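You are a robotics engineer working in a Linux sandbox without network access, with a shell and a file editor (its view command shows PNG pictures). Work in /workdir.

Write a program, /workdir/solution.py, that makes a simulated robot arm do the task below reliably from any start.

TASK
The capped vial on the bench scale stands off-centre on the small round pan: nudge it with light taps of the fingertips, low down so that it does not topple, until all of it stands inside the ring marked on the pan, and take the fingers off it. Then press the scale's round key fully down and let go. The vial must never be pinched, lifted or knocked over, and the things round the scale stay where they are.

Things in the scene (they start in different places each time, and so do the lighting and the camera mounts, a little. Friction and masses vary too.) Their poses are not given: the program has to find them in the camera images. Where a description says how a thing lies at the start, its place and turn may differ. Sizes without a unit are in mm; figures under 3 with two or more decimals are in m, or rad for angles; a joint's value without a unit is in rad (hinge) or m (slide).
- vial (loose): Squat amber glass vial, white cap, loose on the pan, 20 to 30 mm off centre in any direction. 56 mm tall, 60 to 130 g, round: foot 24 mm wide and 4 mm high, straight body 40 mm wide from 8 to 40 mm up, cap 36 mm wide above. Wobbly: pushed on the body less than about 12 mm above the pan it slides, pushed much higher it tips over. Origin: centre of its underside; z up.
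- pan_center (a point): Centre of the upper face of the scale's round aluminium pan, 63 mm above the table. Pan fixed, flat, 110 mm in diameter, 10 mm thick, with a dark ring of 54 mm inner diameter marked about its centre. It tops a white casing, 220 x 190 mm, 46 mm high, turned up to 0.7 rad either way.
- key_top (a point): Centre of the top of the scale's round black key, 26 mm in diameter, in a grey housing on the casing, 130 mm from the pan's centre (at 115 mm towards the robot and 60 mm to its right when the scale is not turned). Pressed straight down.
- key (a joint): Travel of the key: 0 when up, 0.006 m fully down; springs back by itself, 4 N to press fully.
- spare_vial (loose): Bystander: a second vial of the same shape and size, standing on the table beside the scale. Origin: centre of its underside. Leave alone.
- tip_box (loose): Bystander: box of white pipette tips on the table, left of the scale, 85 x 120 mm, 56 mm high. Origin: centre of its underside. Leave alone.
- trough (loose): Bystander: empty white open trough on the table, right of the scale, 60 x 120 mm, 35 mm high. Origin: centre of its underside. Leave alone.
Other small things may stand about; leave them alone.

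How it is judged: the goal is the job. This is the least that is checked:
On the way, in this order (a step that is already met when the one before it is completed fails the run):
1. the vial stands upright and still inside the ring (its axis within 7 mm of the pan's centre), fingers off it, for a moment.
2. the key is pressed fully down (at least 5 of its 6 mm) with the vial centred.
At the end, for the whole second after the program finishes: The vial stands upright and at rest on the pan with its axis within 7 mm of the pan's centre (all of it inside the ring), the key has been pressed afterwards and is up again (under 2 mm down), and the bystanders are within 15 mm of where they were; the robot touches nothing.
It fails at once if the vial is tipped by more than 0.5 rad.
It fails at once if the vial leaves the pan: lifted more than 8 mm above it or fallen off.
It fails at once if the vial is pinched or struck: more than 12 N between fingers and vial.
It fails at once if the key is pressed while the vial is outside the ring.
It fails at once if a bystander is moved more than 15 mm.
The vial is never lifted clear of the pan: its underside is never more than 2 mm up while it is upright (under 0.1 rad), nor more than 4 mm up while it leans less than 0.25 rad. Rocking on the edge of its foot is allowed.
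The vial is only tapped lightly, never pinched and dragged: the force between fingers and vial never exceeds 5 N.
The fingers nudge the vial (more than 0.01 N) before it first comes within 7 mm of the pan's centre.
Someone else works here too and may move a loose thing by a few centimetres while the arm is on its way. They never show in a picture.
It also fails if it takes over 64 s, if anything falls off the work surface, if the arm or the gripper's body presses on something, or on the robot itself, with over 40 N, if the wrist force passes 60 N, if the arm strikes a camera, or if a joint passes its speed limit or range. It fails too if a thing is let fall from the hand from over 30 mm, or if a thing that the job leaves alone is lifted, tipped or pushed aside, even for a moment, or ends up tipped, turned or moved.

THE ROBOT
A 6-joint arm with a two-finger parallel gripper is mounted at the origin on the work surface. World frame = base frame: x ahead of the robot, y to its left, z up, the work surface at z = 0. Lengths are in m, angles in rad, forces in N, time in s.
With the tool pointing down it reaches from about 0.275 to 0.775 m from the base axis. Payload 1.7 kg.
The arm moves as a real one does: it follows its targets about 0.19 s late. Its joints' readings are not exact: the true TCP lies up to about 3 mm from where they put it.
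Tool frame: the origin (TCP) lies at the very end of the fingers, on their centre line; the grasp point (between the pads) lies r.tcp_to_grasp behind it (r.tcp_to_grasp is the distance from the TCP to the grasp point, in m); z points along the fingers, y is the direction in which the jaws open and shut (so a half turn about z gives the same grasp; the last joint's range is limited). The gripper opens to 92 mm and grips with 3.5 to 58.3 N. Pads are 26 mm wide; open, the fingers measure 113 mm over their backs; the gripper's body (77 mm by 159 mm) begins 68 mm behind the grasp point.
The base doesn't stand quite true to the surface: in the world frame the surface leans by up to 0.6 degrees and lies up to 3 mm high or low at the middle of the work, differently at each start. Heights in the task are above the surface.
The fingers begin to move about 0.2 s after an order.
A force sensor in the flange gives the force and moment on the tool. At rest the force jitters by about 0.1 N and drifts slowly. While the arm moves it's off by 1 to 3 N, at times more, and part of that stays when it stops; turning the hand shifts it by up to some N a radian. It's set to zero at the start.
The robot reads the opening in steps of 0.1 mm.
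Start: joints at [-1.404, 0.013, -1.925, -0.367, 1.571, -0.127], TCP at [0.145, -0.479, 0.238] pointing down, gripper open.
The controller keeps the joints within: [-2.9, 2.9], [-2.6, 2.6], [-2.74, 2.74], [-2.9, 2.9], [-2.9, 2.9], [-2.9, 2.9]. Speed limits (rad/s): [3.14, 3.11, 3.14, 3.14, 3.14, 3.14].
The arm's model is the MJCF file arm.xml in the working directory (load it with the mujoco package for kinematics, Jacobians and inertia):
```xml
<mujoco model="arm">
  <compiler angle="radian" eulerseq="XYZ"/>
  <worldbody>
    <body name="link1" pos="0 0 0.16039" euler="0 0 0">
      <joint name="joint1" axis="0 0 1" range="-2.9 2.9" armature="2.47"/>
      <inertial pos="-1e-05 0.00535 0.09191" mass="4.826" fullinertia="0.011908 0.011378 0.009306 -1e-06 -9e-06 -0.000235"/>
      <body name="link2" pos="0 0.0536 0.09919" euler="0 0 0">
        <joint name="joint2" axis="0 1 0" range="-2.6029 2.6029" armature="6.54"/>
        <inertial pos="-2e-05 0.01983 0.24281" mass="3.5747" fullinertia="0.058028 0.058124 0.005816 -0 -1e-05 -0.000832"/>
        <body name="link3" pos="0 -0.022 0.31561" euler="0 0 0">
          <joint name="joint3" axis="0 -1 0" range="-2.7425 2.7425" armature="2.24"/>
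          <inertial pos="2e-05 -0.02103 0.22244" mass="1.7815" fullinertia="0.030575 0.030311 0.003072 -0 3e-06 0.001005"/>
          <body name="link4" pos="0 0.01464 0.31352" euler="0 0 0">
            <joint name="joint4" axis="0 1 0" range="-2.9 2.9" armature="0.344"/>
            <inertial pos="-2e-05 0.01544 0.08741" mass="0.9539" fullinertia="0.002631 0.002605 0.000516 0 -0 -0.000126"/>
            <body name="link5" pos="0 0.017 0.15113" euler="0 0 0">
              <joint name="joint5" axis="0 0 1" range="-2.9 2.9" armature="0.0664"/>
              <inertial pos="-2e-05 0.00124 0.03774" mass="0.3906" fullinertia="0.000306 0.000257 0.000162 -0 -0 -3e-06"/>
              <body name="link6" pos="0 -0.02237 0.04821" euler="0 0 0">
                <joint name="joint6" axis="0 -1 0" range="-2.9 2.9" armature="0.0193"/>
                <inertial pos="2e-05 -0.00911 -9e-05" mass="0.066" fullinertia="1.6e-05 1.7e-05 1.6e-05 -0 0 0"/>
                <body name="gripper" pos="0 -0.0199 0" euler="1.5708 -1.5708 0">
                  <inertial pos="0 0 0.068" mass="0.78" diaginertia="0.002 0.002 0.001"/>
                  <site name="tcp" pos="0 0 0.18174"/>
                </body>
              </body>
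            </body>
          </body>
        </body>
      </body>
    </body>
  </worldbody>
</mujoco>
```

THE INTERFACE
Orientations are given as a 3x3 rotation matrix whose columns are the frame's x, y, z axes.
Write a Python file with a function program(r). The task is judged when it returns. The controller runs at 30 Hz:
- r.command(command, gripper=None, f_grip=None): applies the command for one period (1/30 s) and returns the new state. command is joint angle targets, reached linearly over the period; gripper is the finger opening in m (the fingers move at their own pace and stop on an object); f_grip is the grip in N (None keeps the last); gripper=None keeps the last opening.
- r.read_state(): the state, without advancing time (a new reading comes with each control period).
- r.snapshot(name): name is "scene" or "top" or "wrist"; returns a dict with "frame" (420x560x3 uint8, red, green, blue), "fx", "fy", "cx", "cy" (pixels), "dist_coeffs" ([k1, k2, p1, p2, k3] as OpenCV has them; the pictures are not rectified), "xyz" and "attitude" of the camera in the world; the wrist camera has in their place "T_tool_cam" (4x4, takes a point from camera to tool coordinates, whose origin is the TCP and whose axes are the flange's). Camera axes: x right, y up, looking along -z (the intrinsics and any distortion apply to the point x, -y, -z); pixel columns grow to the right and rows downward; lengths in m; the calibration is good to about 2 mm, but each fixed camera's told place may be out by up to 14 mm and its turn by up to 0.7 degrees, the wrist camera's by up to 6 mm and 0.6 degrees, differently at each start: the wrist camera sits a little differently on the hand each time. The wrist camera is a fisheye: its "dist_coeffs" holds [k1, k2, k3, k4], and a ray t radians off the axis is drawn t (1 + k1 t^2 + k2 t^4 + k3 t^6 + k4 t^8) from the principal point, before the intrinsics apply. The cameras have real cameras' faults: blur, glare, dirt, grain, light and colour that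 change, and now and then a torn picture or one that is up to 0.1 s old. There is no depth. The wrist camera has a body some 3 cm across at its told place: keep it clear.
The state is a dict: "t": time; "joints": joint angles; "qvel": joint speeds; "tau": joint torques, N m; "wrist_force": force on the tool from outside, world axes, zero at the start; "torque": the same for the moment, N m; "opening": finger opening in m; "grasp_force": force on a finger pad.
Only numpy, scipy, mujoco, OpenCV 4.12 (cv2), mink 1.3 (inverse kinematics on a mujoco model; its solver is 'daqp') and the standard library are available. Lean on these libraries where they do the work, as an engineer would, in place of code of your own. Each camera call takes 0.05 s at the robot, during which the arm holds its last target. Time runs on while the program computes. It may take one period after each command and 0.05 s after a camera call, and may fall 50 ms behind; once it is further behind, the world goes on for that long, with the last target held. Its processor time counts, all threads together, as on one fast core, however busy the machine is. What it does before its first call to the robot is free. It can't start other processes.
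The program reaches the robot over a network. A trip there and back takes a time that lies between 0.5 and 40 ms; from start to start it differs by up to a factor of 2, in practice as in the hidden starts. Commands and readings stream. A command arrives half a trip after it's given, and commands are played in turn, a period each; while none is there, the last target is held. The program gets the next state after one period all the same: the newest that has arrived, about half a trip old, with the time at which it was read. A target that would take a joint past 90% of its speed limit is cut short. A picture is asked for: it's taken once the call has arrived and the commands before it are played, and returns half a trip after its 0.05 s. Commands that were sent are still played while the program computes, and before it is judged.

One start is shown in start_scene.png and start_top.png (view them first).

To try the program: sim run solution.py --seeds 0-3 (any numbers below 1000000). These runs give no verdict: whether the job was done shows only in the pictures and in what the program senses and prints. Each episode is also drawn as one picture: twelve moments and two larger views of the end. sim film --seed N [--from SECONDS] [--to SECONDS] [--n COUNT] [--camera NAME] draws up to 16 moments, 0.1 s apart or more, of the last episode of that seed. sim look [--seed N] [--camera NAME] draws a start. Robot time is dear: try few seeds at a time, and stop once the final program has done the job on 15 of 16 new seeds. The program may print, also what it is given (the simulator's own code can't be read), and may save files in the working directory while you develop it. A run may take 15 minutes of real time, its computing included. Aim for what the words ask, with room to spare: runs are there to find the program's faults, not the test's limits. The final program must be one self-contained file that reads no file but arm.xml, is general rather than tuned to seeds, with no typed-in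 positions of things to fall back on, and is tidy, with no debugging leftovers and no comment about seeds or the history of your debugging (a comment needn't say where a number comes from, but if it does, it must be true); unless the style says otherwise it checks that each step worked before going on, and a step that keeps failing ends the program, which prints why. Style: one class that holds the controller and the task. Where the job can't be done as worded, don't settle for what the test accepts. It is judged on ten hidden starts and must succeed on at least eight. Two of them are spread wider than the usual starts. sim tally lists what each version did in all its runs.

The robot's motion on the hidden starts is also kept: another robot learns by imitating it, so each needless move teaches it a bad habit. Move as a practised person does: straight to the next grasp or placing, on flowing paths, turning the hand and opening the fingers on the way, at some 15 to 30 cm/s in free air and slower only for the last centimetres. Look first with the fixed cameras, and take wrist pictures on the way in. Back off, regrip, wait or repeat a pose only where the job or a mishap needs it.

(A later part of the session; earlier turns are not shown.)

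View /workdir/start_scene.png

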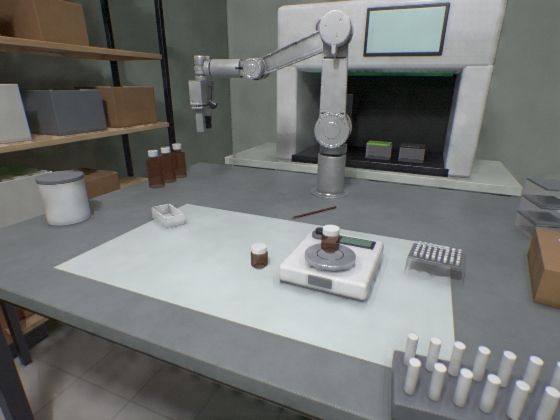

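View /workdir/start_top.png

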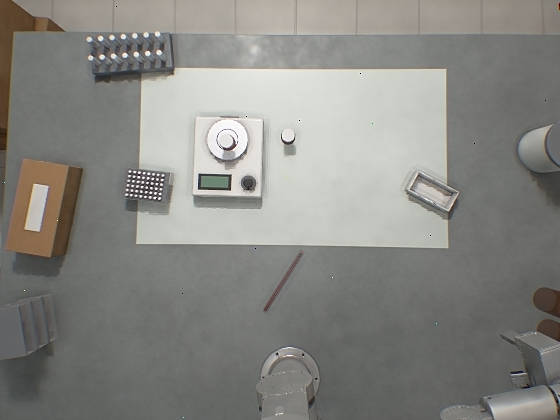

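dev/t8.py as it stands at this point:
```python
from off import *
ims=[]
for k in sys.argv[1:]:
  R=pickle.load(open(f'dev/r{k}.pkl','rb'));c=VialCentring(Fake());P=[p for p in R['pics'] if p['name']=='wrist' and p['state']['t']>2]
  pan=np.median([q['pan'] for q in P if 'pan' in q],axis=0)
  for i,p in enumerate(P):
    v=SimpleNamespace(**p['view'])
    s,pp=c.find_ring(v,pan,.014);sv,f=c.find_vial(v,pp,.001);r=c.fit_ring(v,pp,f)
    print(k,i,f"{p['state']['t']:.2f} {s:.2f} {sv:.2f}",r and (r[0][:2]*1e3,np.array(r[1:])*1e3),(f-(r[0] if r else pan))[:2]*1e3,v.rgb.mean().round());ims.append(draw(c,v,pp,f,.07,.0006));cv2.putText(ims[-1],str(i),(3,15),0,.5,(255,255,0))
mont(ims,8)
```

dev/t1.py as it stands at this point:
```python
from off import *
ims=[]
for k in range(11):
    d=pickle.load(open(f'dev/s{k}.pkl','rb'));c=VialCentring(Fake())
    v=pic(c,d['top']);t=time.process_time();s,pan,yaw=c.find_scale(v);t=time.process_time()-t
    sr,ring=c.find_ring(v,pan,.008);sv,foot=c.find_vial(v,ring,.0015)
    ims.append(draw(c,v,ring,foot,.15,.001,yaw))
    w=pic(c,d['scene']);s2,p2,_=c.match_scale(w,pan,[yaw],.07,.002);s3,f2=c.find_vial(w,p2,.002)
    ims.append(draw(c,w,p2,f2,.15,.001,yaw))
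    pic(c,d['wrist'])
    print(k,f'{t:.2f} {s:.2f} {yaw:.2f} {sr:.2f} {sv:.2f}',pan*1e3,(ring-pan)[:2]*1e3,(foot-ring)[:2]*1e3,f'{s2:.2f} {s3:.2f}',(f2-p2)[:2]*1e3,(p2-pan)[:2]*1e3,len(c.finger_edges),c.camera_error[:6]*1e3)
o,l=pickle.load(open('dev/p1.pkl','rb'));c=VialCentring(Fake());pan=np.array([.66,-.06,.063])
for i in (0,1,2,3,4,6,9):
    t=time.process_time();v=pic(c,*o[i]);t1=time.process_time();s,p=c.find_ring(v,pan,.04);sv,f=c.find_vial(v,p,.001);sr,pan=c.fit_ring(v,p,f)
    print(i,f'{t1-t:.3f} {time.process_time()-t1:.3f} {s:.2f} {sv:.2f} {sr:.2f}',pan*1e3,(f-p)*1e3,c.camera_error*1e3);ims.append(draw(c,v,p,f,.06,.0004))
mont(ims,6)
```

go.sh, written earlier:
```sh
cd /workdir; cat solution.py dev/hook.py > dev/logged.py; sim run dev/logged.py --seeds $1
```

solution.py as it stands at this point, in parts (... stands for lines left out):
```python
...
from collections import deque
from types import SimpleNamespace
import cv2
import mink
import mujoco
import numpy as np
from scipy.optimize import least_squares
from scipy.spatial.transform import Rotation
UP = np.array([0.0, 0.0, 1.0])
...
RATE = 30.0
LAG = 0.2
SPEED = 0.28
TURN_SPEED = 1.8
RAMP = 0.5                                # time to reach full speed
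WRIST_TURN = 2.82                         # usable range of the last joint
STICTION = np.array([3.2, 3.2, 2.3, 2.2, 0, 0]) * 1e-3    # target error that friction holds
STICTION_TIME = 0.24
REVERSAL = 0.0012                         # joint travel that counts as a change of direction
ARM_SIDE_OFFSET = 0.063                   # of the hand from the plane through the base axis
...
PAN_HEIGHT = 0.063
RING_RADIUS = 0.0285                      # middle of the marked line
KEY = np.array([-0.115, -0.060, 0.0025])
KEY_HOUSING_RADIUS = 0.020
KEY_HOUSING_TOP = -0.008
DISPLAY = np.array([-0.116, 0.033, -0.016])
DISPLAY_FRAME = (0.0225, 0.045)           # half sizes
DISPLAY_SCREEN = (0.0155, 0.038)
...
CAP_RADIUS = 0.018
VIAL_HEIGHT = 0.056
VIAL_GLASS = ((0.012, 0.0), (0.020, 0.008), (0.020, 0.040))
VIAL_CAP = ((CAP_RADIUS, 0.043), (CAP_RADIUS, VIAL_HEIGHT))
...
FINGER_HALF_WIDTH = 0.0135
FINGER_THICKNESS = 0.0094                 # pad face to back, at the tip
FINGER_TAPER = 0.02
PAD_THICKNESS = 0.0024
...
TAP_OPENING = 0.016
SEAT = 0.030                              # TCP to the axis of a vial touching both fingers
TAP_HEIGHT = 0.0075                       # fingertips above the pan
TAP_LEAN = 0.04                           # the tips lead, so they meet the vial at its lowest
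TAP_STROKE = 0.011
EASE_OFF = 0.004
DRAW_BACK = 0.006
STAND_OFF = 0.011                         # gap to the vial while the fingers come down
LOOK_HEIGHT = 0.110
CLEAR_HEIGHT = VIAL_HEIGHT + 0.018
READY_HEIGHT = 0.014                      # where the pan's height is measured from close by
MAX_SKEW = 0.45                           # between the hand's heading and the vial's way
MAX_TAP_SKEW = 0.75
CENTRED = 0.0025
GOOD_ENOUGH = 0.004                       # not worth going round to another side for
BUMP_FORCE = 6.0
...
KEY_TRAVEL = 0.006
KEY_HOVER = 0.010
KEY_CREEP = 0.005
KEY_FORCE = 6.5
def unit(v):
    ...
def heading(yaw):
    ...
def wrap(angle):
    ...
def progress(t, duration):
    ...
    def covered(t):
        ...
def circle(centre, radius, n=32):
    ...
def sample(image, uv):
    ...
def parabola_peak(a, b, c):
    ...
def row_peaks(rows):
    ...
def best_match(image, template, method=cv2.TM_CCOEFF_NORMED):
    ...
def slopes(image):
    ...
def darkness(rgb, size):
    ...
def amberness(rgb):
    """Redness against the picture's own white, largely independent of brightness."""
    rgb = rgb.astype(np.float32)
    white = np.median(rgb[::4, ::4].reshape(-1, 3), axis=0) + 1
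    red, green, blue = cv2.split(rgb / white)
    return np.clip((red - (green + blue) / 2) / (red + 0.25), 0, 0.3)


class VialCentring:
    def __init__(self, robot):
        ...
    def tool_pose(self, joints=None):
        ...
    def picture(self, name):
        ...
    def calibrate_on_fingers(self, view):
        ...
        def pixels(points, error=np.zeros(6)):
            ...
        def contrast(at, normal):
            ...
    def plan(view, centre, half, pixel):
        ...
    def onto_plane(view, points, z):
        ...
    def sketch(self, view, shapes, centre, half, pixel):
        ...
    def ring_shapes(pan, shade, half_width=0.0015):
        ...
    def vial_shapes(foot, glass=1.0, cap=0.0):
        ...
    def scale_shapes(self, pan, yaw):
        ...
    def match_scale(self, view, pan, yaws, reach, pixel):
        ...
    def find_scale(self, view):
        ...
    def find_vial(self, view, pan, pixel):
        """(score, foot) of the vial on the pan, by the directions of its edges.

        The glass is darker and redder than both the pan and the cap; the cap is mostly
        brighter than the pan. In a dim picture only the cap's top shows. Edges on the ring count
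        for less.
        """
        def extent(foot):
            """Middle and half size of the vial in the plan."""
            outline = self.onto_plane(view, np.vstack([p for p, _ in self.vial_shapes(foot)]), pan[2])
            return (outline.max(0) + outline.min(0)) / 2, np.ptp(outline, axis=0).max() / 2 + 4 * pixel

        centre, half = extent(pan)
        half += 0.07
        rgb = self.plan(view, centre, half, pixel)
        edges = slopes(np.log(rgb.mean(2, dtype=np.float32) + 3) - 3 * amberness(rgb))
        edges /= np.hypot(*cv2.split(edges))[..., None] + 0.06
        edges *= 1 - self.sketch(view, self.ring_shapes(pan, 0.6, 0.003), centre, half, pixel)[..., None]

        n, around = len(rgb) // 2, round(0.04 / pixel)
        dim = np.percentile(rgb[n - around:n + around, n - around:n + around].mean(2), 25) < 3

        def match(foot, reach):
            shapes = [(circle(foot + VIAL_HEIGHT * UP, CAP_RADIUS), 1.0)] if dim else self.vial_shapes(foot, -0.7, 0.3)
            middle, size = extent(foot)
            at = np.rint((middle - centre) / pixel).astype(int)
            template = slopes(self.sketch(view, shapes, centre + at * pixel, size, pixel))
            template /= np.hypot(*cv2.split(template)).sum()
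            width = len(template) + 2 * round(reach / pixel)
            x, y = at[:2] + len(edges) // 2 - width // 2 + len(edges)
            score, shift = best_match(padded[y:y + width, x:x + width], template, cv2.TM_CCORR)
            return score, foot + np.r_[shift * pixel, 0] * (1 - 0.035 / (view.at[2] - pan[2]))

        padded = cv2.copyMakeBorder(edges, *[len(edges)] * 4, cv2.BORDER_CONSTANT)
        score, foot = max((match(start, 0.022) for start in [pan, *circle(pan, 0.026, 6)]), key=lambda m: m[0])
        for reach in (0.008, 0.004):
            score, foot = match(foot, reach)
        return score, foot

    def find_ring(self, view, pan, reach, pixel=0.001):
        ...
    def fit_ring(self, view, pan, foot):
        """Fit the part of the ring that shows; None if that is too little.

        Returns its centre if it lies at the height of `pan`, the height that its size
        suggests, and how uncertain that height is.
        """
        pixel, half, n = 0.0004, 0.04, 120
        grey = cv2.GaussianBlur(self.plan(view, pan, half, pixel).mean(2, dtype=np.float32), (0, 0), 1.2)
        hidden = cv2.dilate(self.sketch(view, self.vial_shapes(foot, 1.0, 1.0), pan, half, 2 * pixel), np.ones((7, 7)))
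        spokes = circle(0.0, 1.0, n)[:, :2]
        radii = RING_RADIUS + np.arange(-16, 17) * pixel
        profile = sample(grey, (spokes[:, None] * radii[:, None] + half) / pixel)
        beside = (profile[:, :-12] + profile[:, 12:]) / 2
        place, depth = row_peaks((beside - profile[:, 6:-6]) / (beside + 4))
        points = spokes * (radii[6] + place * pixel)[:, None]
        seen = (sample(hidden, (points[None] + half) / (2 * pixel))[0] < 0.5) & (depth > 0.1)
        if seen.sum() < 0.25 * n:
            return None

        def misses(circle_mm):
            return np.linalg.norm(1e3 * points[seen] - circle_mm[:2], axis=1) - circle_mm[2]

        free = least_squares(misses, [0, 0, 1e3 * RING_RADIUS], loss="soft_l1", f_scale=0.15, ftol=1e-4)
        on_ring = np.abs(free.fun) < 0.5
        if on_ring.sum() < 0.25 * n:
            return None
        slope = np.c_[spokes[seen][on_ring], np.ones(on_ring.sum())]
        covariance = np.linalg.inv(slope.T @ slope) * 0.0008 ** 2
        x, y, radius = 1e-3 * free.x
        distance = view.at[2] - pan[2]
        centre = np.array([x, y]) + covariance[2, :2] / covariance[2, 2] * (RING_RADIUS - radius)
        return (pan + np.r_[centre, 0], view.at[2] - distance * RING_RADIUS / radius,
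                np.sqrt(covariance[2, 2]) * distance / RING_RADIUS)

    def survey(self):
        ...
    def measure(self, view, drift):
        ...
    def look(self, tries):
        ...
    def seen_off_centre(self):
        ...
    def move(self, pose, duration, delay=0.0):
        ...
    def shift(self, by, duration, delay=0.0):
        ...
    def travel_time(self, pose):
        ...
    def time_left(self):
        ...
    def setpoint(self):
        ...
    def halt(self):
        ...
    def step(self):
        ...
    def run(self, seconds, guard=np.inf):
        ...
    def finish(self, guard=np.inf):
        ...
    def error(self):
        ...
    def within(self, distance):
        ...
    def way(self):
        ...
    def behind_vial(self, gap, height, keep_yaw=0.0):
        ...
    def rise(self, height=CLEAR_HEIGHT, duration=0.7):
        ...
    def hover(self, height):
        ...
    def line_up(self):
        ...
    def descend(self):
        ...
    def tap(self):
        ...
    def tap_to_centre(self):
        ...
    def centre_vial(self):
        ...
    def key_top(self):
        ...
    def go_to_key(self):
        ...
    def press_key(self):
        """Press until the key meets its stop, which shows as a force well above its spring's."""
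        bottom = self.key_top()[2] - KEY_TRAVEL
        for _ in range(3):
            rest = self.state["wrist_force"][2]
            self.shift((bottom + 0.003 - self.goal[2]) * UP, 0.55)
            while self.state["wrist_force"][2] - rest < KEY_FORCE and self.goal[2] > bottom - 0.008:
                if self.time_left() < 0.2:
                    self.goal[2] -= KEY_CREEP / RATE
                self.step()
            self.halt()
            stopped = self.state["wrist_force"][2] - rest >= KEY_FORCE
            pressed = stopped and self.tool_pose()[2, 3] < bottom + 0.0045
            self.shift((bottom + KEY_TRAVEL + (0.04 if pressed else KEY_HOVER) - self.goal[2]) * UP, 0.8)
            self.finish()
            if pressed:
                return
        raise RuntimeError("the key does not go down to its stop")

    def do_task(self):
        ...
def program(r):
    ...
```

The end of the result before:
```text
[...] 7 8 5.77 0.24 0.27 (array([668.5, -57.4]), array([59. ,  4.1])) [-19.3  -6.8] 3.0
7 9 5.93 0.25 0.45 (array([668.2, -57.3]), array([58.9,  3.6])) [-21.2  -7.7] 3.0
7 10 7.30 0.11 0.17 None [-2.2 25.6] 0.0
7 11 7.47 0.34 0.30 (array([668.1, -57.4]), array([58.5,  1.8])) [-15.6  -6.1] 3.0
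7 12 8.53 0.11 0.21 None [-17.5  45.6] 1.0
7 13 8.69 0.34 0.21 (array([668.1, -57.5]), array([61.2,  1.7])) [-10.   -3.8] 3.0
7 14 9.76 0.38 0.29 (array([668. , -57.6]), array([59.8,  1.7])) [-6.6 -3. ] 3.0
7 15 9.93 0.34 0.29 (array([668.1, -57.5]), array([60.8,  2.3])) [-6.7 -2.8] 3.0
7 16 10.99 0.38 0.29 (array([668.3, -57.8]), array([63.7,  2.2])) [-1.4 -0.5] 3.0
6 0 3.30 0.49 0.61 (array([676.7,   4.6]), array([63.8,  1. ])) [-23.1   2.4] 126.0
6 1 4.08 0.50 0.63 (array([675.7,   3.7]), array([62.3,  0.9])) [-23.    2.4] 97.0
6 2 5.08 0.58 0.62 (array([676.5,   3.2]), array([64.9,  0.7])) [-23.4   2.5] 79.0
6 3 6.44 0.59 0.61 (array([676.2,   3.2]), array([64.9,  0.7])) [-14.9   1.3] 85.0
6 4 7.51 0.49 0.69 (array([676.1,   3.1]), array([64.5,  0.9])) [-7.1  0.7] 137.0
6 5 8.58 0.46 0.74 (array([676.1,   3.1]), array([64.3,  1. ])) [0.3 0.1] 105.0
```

```bash
cd /workdir; python - <<'E'
s=open('solution.py').read()
def rep(a,b):
    global s
    assert a in s,a
    s=s.replace(a,b)
rep('''    white = np.median(rgb[::4, ::4].reshape(-1, 3), axis=0) + 1
    red, green, blue = cv2.split(rgb / white)
    return np.clip((red - (green + blue) / 2) / (red + 0.25), 0, 0.3)''','''    white = rgb[::4, ::4].mean((0, 1)) + 1
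    red, green, blue = cv2.split(rgb * (white.mean() / white))
    return np.clip((red - (green + blue) / 2 - 2) / (red + 0.2 * white.mean() + 10), 0, 0.3)''')
rep("dtype=np.float32) + 3) - 3 *","dtype=np.float32) + 2) - 3 *")
open('solution.py','w').write(s)
E
cd dev; python t8.py 8 7 6;python t1.py | head -11| cut -c1-110
```

```text
8 0 3.34 0.10 0.24 None [ 6.3 21.1] 0.0
8 1 3.51 0.19 0.41 None [ 4.9 18. ] 1.0
8 2 3.67 0.30 0.58 (array([546.4,  10. ]), array([66.5,  4.2])) [ 4.3 16.2] 2.0
8 3 4.44 0.34 0.53 (array([546.7,   8.4]), array([62.2,  4.6])) [ 4.2 16.1] 2.0
8 4 4.61 0.31 0.64 (array([546.7,   9.3]), array([64.2,  3.9])) [ 4.4 16.2] 2.0
8 5 5.61 0.34 0.30 (array([546.7,   9.2]), array([61.7,  2. ])) [ 5.3 17.2] 3.0
8 6 5.78 0.34 0.33 (array([546.3,   9.1]), array([61.8,  2. ])) [ 5.3 17.2] 3.0
8 7 5.95 0.33 0.33 (array([546.3,   9.1]), array([61.5,  2. ])) [ 5.3 17.1] 3.0
8 8 6.12 0.37 0.60 (array([546.3,   9. ]), array([61.7,  1.1])) [ 4.9 16.8] 10.0
8 9 8.98 0.47 0.65 (array([544.9,   9.8]), array([62.5,  2.1])) [ 4.2 15.9] 5.0
8 10 11.28 0.37 0.61 (array([544.9,  10.2]), array([73.3,  4.1])) [ 4.9 16.1] 2.0
8 11 12.28 0.48 0.66 (array([546.6,   9.1]), array([62.4,  0.8])) [ 4.9 17. ] 15.0
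8 12 12.45 0.14 0.25 None [-31.5  49.1] 1.0
8 13 12.62 0.32 0.31 (array([546.3,   9.1]), array([61.5,  2.2])) [ 5.2 17.2] 3.0
8 14 12.78 0.37 0.35 (array([546.4,   8.9]), array([63.9,  1.7])) [ 5.1 17.4] 5.0
8 15 14.15 0.41 0.24 None [-21.6  -4.8] 3.0
8 16 14.32 0.39 0.24 None [-21.3  -4.5] 3.0
8 17 14.48 0.08 0.16 None [-45.2   5.1] 0.0
8 18 14.65 0.40 0.21 None [-22.   -7.4] 3.0
8 19 15.82 0.39 0.28 (array([546. ,   9.1]), array([71.3,  3.4])) [-29.9  38.7] 2.0
8 20 15.98 0.40 0.22 None [-22.6 -15.6] 4.0
8 21 16.15 0.40 0.22 None [-21.9 -18.3] 4.0
8 22 16.32 0.08 0.21 None [-45.9   2. ] 0.0
8 23 17.72 0.31 0.58 (array([546. ,   8.5]), array([74.6,  5.1])) [0.2 0.7] 3.0
7 0 3.01 0.09 0.31 None [-19.8  -7.8] 0.0
7 1 3.17 0.15 0.05 None [-50.4 -22.8] 0.0
7 2 3.34 0.62 0.78 (array([668.2, -57.2]), array([62.5,  1.1])) [-21.3  -7.4] 14.0
7 3 4.11 0.10 0.55 None [-20.3  -6.7] 2.0
7 4 4.28 0.13 0.60 None [-20.5  -7. ] 1.0
7 5 4.44 0.20 0.62 None [-20.6  -7. ] 2.0
7 6 4.61 0.17 0.61 None [-20.7  -7. ] 2.0
7 7 4.77 0.27 0.62 (array([667.8, -56.4]), array([58.9,  1.6])) [-20.3  -7.8] 3.0
7 8 5.77 0.24 0.63 (array([668.5, -57.4]), array([59.3,  3.9])) [-20.9  -7.8] 3.0
7 9 5.93 0.25 0.61 (array([668.2, -57.3]), array([58.9,  3.6])) [-20.8  -7.9] 3.0
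7 10 7.30 0.11 0.29 None [-15.8  -6.6] 0.0
7 11 7.47 0.34 0.41 (array([668.1, -57.4]), array([58.5,  1.8])) [-14.8  -5.8] 3.0
7 12 8.53 0.11 0.33 None [-9.4 -4.5] 1.0
7 13 8.69 0.34 0.46 (array([668.1, -57.6]), array([61. ,  1.8])) [-8.5 -3.2] 3.0
7 14 9.76 0.38 0.49 (array([668. , -57.6]), array([59.8,  1.7])) [-5.7 -2.7] 3.0
7 15 9.93 0.34 0.49 (array([668.1, -57.5]), array([60.8,  2.3])) [-5.8 -2.6] 3.0
7 16 10.99 0.38 0.49 (array([668.3, -57.8]), array([63.7,  2.2])) [-0.6 -0.3] 3.0
6 0 3.30 0.49 0.60 (array([676.7,   4.6]), array([63.8,  1. ])) [-23.    2.4] 126.0
6 1 4.08 0.50 0.63 (array([675.7,   3.7]), array([62.3,  0.9])) [-23.    2.4] 97.0
6 2 5.08 0.58 0.62 (array([676.5,   3.2]), array([64.9,  0.7])) [-23.3   2.5] 79.0
6 3 6.44 0.59 0.61 (array([676.2,   3.2]), array([64.9,  0.7])) [-14.8   1.3] 85.0
6 4 7.51 0.49 0.70 (array([676.1,   3.1]), array([64.5,  0.9])) [-7.1  0.7] 137.0
6 5 8.58 0.46 0.75 (array([676.1,   3.1]), array([64.3,  1. ])) [0.3 0.1] 105.0
0 0.04 0.71 -0.68 0.54 0.69 [660.4 -73.3  63. ] [0.  0.3] [ 1.7 15.8] 0.56 0.58 [ 1.1 13.1] [-38.5 -13.8] 60 [
1 0.04 0.56 0.12 0.63 0.63 [630.5  -9.5  63. ] [0.2 0.9] [-11.8  -1.5] 0.52 0.68 [-15.2   1.8] [16.8 15. ] 60 
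2 0.06 0.69 -0.60 0.47 0.67 [648.6 -51.6  63. ] [-0.6  1.4] [ 7.4 -8.7] 0.43 0.56 [  5.9 -14.3] [-26.9 -19.2] 
3 0.06 0.63 0.63 0.49 0.64 [534.6  25.8  63. ] [-1.  -0.4] [ 5.2 16. ] 0.51 0.62 [-1.  12.1] [ 38.1 -12.2] 29 
4 0.05 0.63 -0.57 0.55 0.68 [686.3   3.1  63. ] [ 0.4 -0.2] [-23.3   2.9] 0.46 0.59 [-21.6   7.1] [ 0.2 11.5] 
5 0.04 0.77 -0.17 0.54 0.71 [ 686.8 -120.9   63. ] [-0.2  0.6] [  3.4 -25.8] 0.49 0.60 [  2.3 -25.7] [ 5.4 -1.
6 0.04 0.56 -0.38 0.52 0.56 [706.9 107.7  63. ] [0.1 1.4] [ 4.2 12.7] 0.45 0.69 [ 0.8 10.3] [-21.2   8.3] 60 [
7 0.04 0.63 -0.31 0.46 0.66 [665.  -60.9  63. ] [-1.1  1.5] [-20.5  -6.6] 0.54 0.56 [-20.9  -5.1] [ -4.3 -13. 
8 0.04 0.70 0.42 0.76 0.56 [561.5 117.7  63. ] [-0.3 -0.9] [ -3.1 -11.3] 0.53 0.68 [ -9.  -12.7] [27.5 11.7] 2
9 0.04 0.74 -0.50 0.46 0.71 [624.4 -90.9  63. ] [-0.2  1.2] [13.9 -2.7] 0.49 0.57 [12.9 -1. ] [0.6 8.2] 60 [ 2
10 0.04 0.63 0.39 0.51 0.61 [650.2  64.3  63. ] [-0.5  0.3] [-7.9  2.9] 0.60 0.61 [-11.2   4. ] [-10.   -0.4] 
Traceback (most recent call last):
  File "/workdir/dev/t1.py", line 14, in <module>
    t=time.process_time();v=pic(c,*o[i]);t1=time.process_time();s,p=c.find_ring(v,pan,.04);sv,f=c.find_vial(v,p,.001);sr,pan=c.fit_ring(v,p,f)
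                                                                                                                      ^^^^^^
ValueError: too many values to unpack (expected 2)
```

```bash
cd /workdir; python - <<'E'
s=open('solution.py').read()
def rep(a,b):
    global s
    assert a in s,a
    s=s.replace(a,b)
rep("        covariance = np.linalg.inv(slope.T @ slope) * 0.0008 ** 2\n","        scatter = 0.0008 * (1 + 4 / (1 + np.median(beside[seen])))\n        covariance = np.linalg.inv(slope.T @ slope) * scatter ** 2\n")
rep("bottom - 0.008","bottom - 0.010")
open('solution.py','w').write(s)
E
sh dev/go.sh 1,5,6,8,9,10 | cut -c1-150
```

```text
seed 1: ran (13.12 s)
  peaks (forces smoothed over 0.04 s; joint_speed as a share of its limit): {'wrist_N': 24.94, 'joint_speed': 0.3}
  printed:
    survey [534.  25.  63.] [ 5.2 16.   0. ] 0.63 True
    3.29 n1 pan [547.1  10.5  63. ] off [ 4.8 17.5] tool [ 47.2  17.8 111.1] yaw -1.89 [0.1 2.7 0.2] 69 
    4.19 n2 pan [546.4   8.7  63. ] off [ 4.5 16.7] tool [43.5  0.9 73.8] yaw -1.89 [ 0.3  2.7 -0.4] 149 
    5.19 n1 pan [546.5   9.   63. ] off [ 4.5 16.7] tool [40.6  0.4 14.7] yaw -1.89 [ 0.3  2.6 -0.4] 172 
       tap True z 6.7..8.5 F 1.8
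    6.76 n2 pan [546.5   9.   63. ] off [2.3 8.3] tool [34.2  0.3  7.3] yaw -1.89 [ 0.3  2.6 -0.4] 172 FAILED
       tap True z 6.5..8.4 F 1.6
    7.97 n2 pan [546.1   9.1  62.3] off [0. 0.] tool [34.2 -0.2  8. ] yaw -1.89 [ 0.3  2.6 -0.4] 172 
    scene check 0.66 [2.3 0.  0. ]
    key stop -0.8 peak 20.6 t 0.9 4.6:1.3 1.0:3.4 -0.7:13.0 -0.8:20.1
    saved 10
seed 5: ran (13.15 s)
  peaks (forces smoothed over 0.04 s; joint_speed as a share of its limit): {'wrist_N': 20.69, 'joint_speed': 0.24}
  printed:
    survey [664. -59.  63.] [-20.5  -6.6   0. ] -0.31 True
    3.41 n4 pan [667.6 -56.5  63. ] off [-20.6  -7.8] tool [ 45.2   0.6 110.3] yaw 0.31 [-5.7 -2.8 -3.7] 125 
    4.17 n1 pan [668.2 -57.5  63. ] off [-20.8  -7.4] tool [42.1 -0.4 74.9] yaw 0.31 [-5.9 -2.5 -3.4] 161 
    5.17 n1 pan [668.5 -57.9  63. ] off [-21.3  -7.3] tool [40.5 -0.  14.7] yaw 0.31 [-5.9 -2.5 -3.4] 161 
       tap True z 6.6..7.8 F 1.6
    6.54 n1 pan [668.  -57.9  60.4] off [-14.2  -4.9] tool [33.5  0.  10.2] yaw 0.31 [-5.9 -2.5 -3.4] 161 
       tap True z 6.5..10.0 F 2.0
    7.60 n1 pan [667.9 -57.9  60.4] off [-7.8 -3.2] tool [32.9 -0.8  7.5] yaw 0.31 [-5.9 -2.5 -3.4] 161 
       tap True z 6.4..8.4 F 1.6
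    8.67 n1 pan [668.  -58.1  60.4] off [-1.2 -0.8] tool [32.6 -0.6  7.5] yaw 0.31 [-5.9 -2.5 -3.4] 161 
    scene check 0.6 [0.4 0.1 0. ]
    key stop -0.8 peak 17.4 t 0.9 4.5:1.8 1.0:3.8 -0.7:10.2 -0.8:16.7
    saved 11
seed 6: ran (13.61 s)
  peaks (forces smoothed over 0.04 s; joint_speed as a share of its limit): {'wrist_N': 18.98, 'joint_speed': 0.37}
  printed:
    survey [ 687. -120.   63.] [  3.4 -25.8   0. ] -0.17 True
    3.06 n1 pan [ 689.1 -115.3   65.5] off [  3.6 -26.2] tool [ 46.1  -5.2 108.8] yaw 1.70 [-1.3 -3.4  2.9] 112 
    3.83 n1 pan [ 688.6 -115.7   65.5] off [  3.6 -26.6] tool [40.3 -0.1 74.9] yaw 1.70 [-1.2 -3.2  2.4] 164 
    4.83 n1 pan [ 688.8 -116.4   66.6] off [  3.4 -26.5] tool [39.6  0.6 13.6] yaw 1.70 [-1.2 -3.2  2.4] 164 
       tap True z 6.2..8.7 F 2.0
    6.19 n1 pan [ 688.4 -116.7   65.9] off [  2.4 -17.6] tool [33.9  0.4  8.4] yaw 1.70 [-1.2 -3.2  2.4] 164 
       tap True z 6.7..8.7 F 1.2
    7.26 n1 pan [ 688.5 -116.7   65.8] off [ 0.9 -8.7] tool [34.   0.4  7.8] yaw 1.70 [-1.2 -3.2  2.4] 164 
       tap True z 6.3..8.6 F 1.1
    8.32 n1 pan [ 688.6 -116.7   65.8] off [-0.3  0. ] tool [33.9  0.3  7.7] yaw 1.70 [-1.2 -3.2  2.4] 164 
    scene check 0.5 [0. 2. 0.]
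    key stop -2.3 peak 15.2 t 1.1 4.6:-0.1 0.9:2.7 -0.9:3.8 -1.5:3.8 -1.9:4.1 -2.3:12.1
    saved 12
seed 8: ran (12.49 s, 0.05 s of it while the program computed)
  peaks (forces smoothed over 0.04 s; joint_speed as a share of its limit): {'wrist_N': 23.29, 'joint_speed': 0.22}
  printed:
    survey [561. 117.  63.] [ -3.1 -11.3   0. ] 0.42 True
    3.27 n1 pan [562.  129.1  62.9] off [ -3.6 -12.2] tool [ 54.1   1.5 111.2] yaw 1.30 [0.6 0.5 0.4] 77 
    4.04 n1 pan [561.6 128.5  62.9] off [ -3.7 -12.2] tool [41.2 -0.5 75. ] yaw 1.30 [0.7 0.8 0. ] 133 
    5.04 n1 pan [561.9 127.7  64.3] off [ -3.6 -11.8] tool [40.2 -0.9 13.3] yaw 1.30 [ 0.5  1.1 -0.1] 174 
       tap True z 6.7..7.9 F 1.5
    6.42 n1 pan [561.8 127.4  64.2] off [-1.1 -5.4] tool [34.2 -0.8  7.5] yaw 1.30 [ 0.5  1.1 -0.1] 174 
       tap True z 6.5..8.6 F 1.1
    7.48 n1 pan [561.9 127.3  64.3] off [0.4 0. ] tool [34.  -0.5  7.1] yaw 1.30 [ 0.5  1.1 -0.1] 174 
    scene check 0.52 [-0.2 -0.3  0. ]
    key stop -3.3 peak 18.8 t 1.3 4.4:-0.5 0.7:2.0 -1.1:2.9 -1.7:3.8 -2.1:3.7 -2.5:3.2 -3.0:6.4 -3.2:15.7
    saved 9
seed 9: ran (11.62 s, 0.1 s of it while the program computed)
  peaks (forces smoothed over 0.04 s; joint_speed as a share of its limit): {'wrist_N': 19.62, 'joint_speed': 0.22}
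  printed:
    survey [650.  65.  63.] [-7.9  2.9  0. ] 0.39 True
    3.47 n1 pan [638.   61.1  61.9] off [-8.8  2.4] tool [ 31.8  -6.5 112.6] yaw -0.35 [-0.9 -3.6  0.3] 120 
    4.28 n1 pan [636.9  59.5  61.9] off [-8.9  2.5] tool [40.5 -1.4 75.6] yaw -0.35 [-0.9 -3.3 -0.2] 175 
    5.28 n1 pan [637.5  59.8  63.7] off [-8.5  2.4] tool [41.7  1.4 12.9] yaw -0.35 [-0.9 -3.3 -0.2] 175 
       tap True z 6.6..7.6 F 1.4
    6.64 n1 pan [637.2  59.8  63.9] off [ 0.5 -0. ] tool [33.8  1.2  7.5] yaw -0.35 [-0.9 -3.3 -0.2] 175 
    scene check 0.6 [0.8 0.5 0. ]
    key stop -3.1 peak 15.1 t 1.2 4.5:0.3 0.7:2.0 -1.0:2.5 -1.6:2.7 -2.1:3.9 -2.6:4.1 -3.0:11.3
    saved 13
seed 10: ran (12.74 s)
  peaks (forces smoothed over 0.04 s; joint_speed as a share of its limit): {'wrist_N': 21.45, 'joint_speed': 0.43}
  printed:
    survey [624. -90.  63.] [13.9 -2.7  0. ] -0.5 True
    3.19 n1 pan [626.1 -91.8  64.1] off [14.2 -2.5] tool [ 36.6  -2.6 110. ] yaw -3.06 [ 2.   1.8 -4.3] 110 
    3.96 n1 pan [624.5 -93.6  64.1] off [14.4 -2.2] tool [41.4 -0.7 74.9] yaw -3.06 [ 2.2  1.8 -4.7] 154 
    4.96 n1 pan [625.  -93.9  65.5] off [14.3 -2.3] tool [40.5 -2.6 13.3] yaw -3.06 [ 2.2  1.8 -4.7] 154 
       tap True z 7.8..8.7 F 1.2
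    6.33 n1 pan [624.7 -93.7  64.8] off [ 7.3 -1.5] tool [34.  -0.9  8. ] yaw -3.06 [ 2.2  1.8 -4.7] 154 
       tap True z 6.9..8.7 F 1.3
    7.39 n1 pan [624.7 -93.7  64.7] off [-0.2  0.1] tool [34.  -1.2  7.5] yaw -3.06 [ 2.2  1.8 -4.7] 154 
    scene check 0.67 [-0.1  0.2  0. ]
    key stop -2.0 peak 17.7 t 1.1 4.6:-0.2 0.9:3.0 -0.9:3.9 -1.5:4.1 -1.9:9.1 -2.0:16.3
    saved 14
seed 1 drawn, picture: /workdir/pics/film_27_1.png
seed 5 drawn, picture: /workdir/pics/film_27_5.png
seed 6 drawn, picture: /workdir/pics/film_27_6.png
seed 8 drawn, picture: /workdir/pics/film_27_8.png
seed 9 drawn, picture: /workdir/pics/film_27_9.png
seed 10 drawn, picture: /workdir/pics/film_27_10.png
6 run
```

View /workdir/pics/film_27_10.png

```bash
cd /workdir; sim film --seed 6 --from 5.2 --to 11.8 --n 16 --camera wrist; sim tally | tail -5
```

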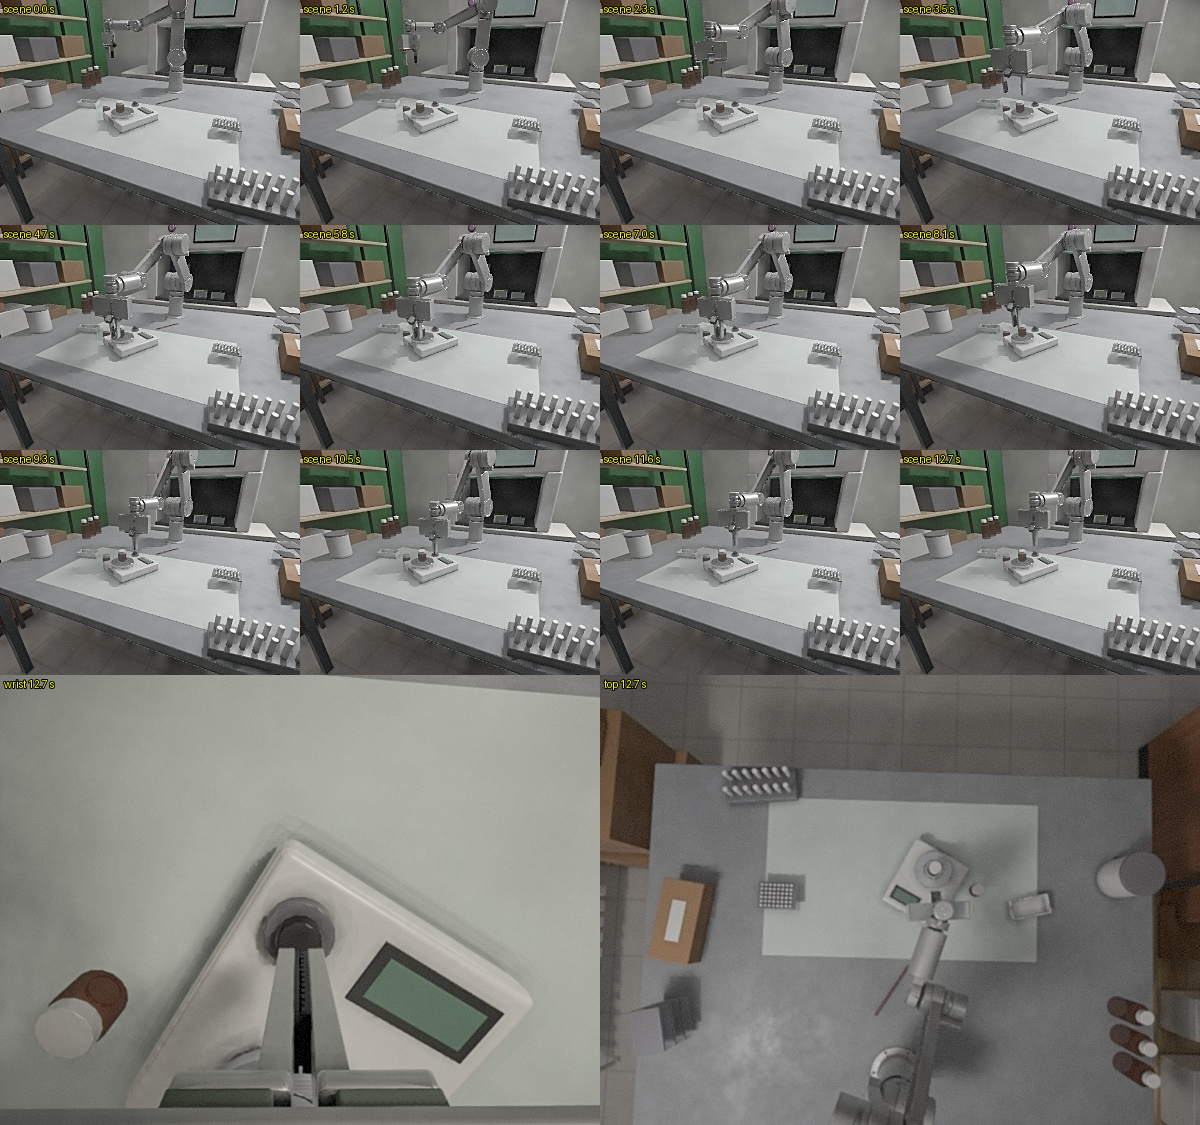

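```text
picture: /workdir/pics/part_0_6.png
version 4, dev/logged.py: 2 runs, on seeds 3,7; peak wrist force 16 N, highest fall 0 mm, largest shift of a thing to be left alone 0 mm
version 5, dev/logged.py: 2 runs, on seeds 1,7; peak wrist force 18 N, highest fall 0 mm, largest shift of a thing to be left alone 0 mm
version 6, dev/logged.py: 4 runs, on seeds 1-2,4-5; peak wrist force 21 N, highest fall 0 mm, largest shift of a thing to be left alone 0 mm
version 7, dev/logged.py: 6 runs, on seeds 1,5-6,8-10; peak wrist force 25 N, highest fall 0 mm, largest shift of a thing to be left alone 0 mm
The program as it stands hasn't run.
```

View /workdir/pics/part_0_6.png

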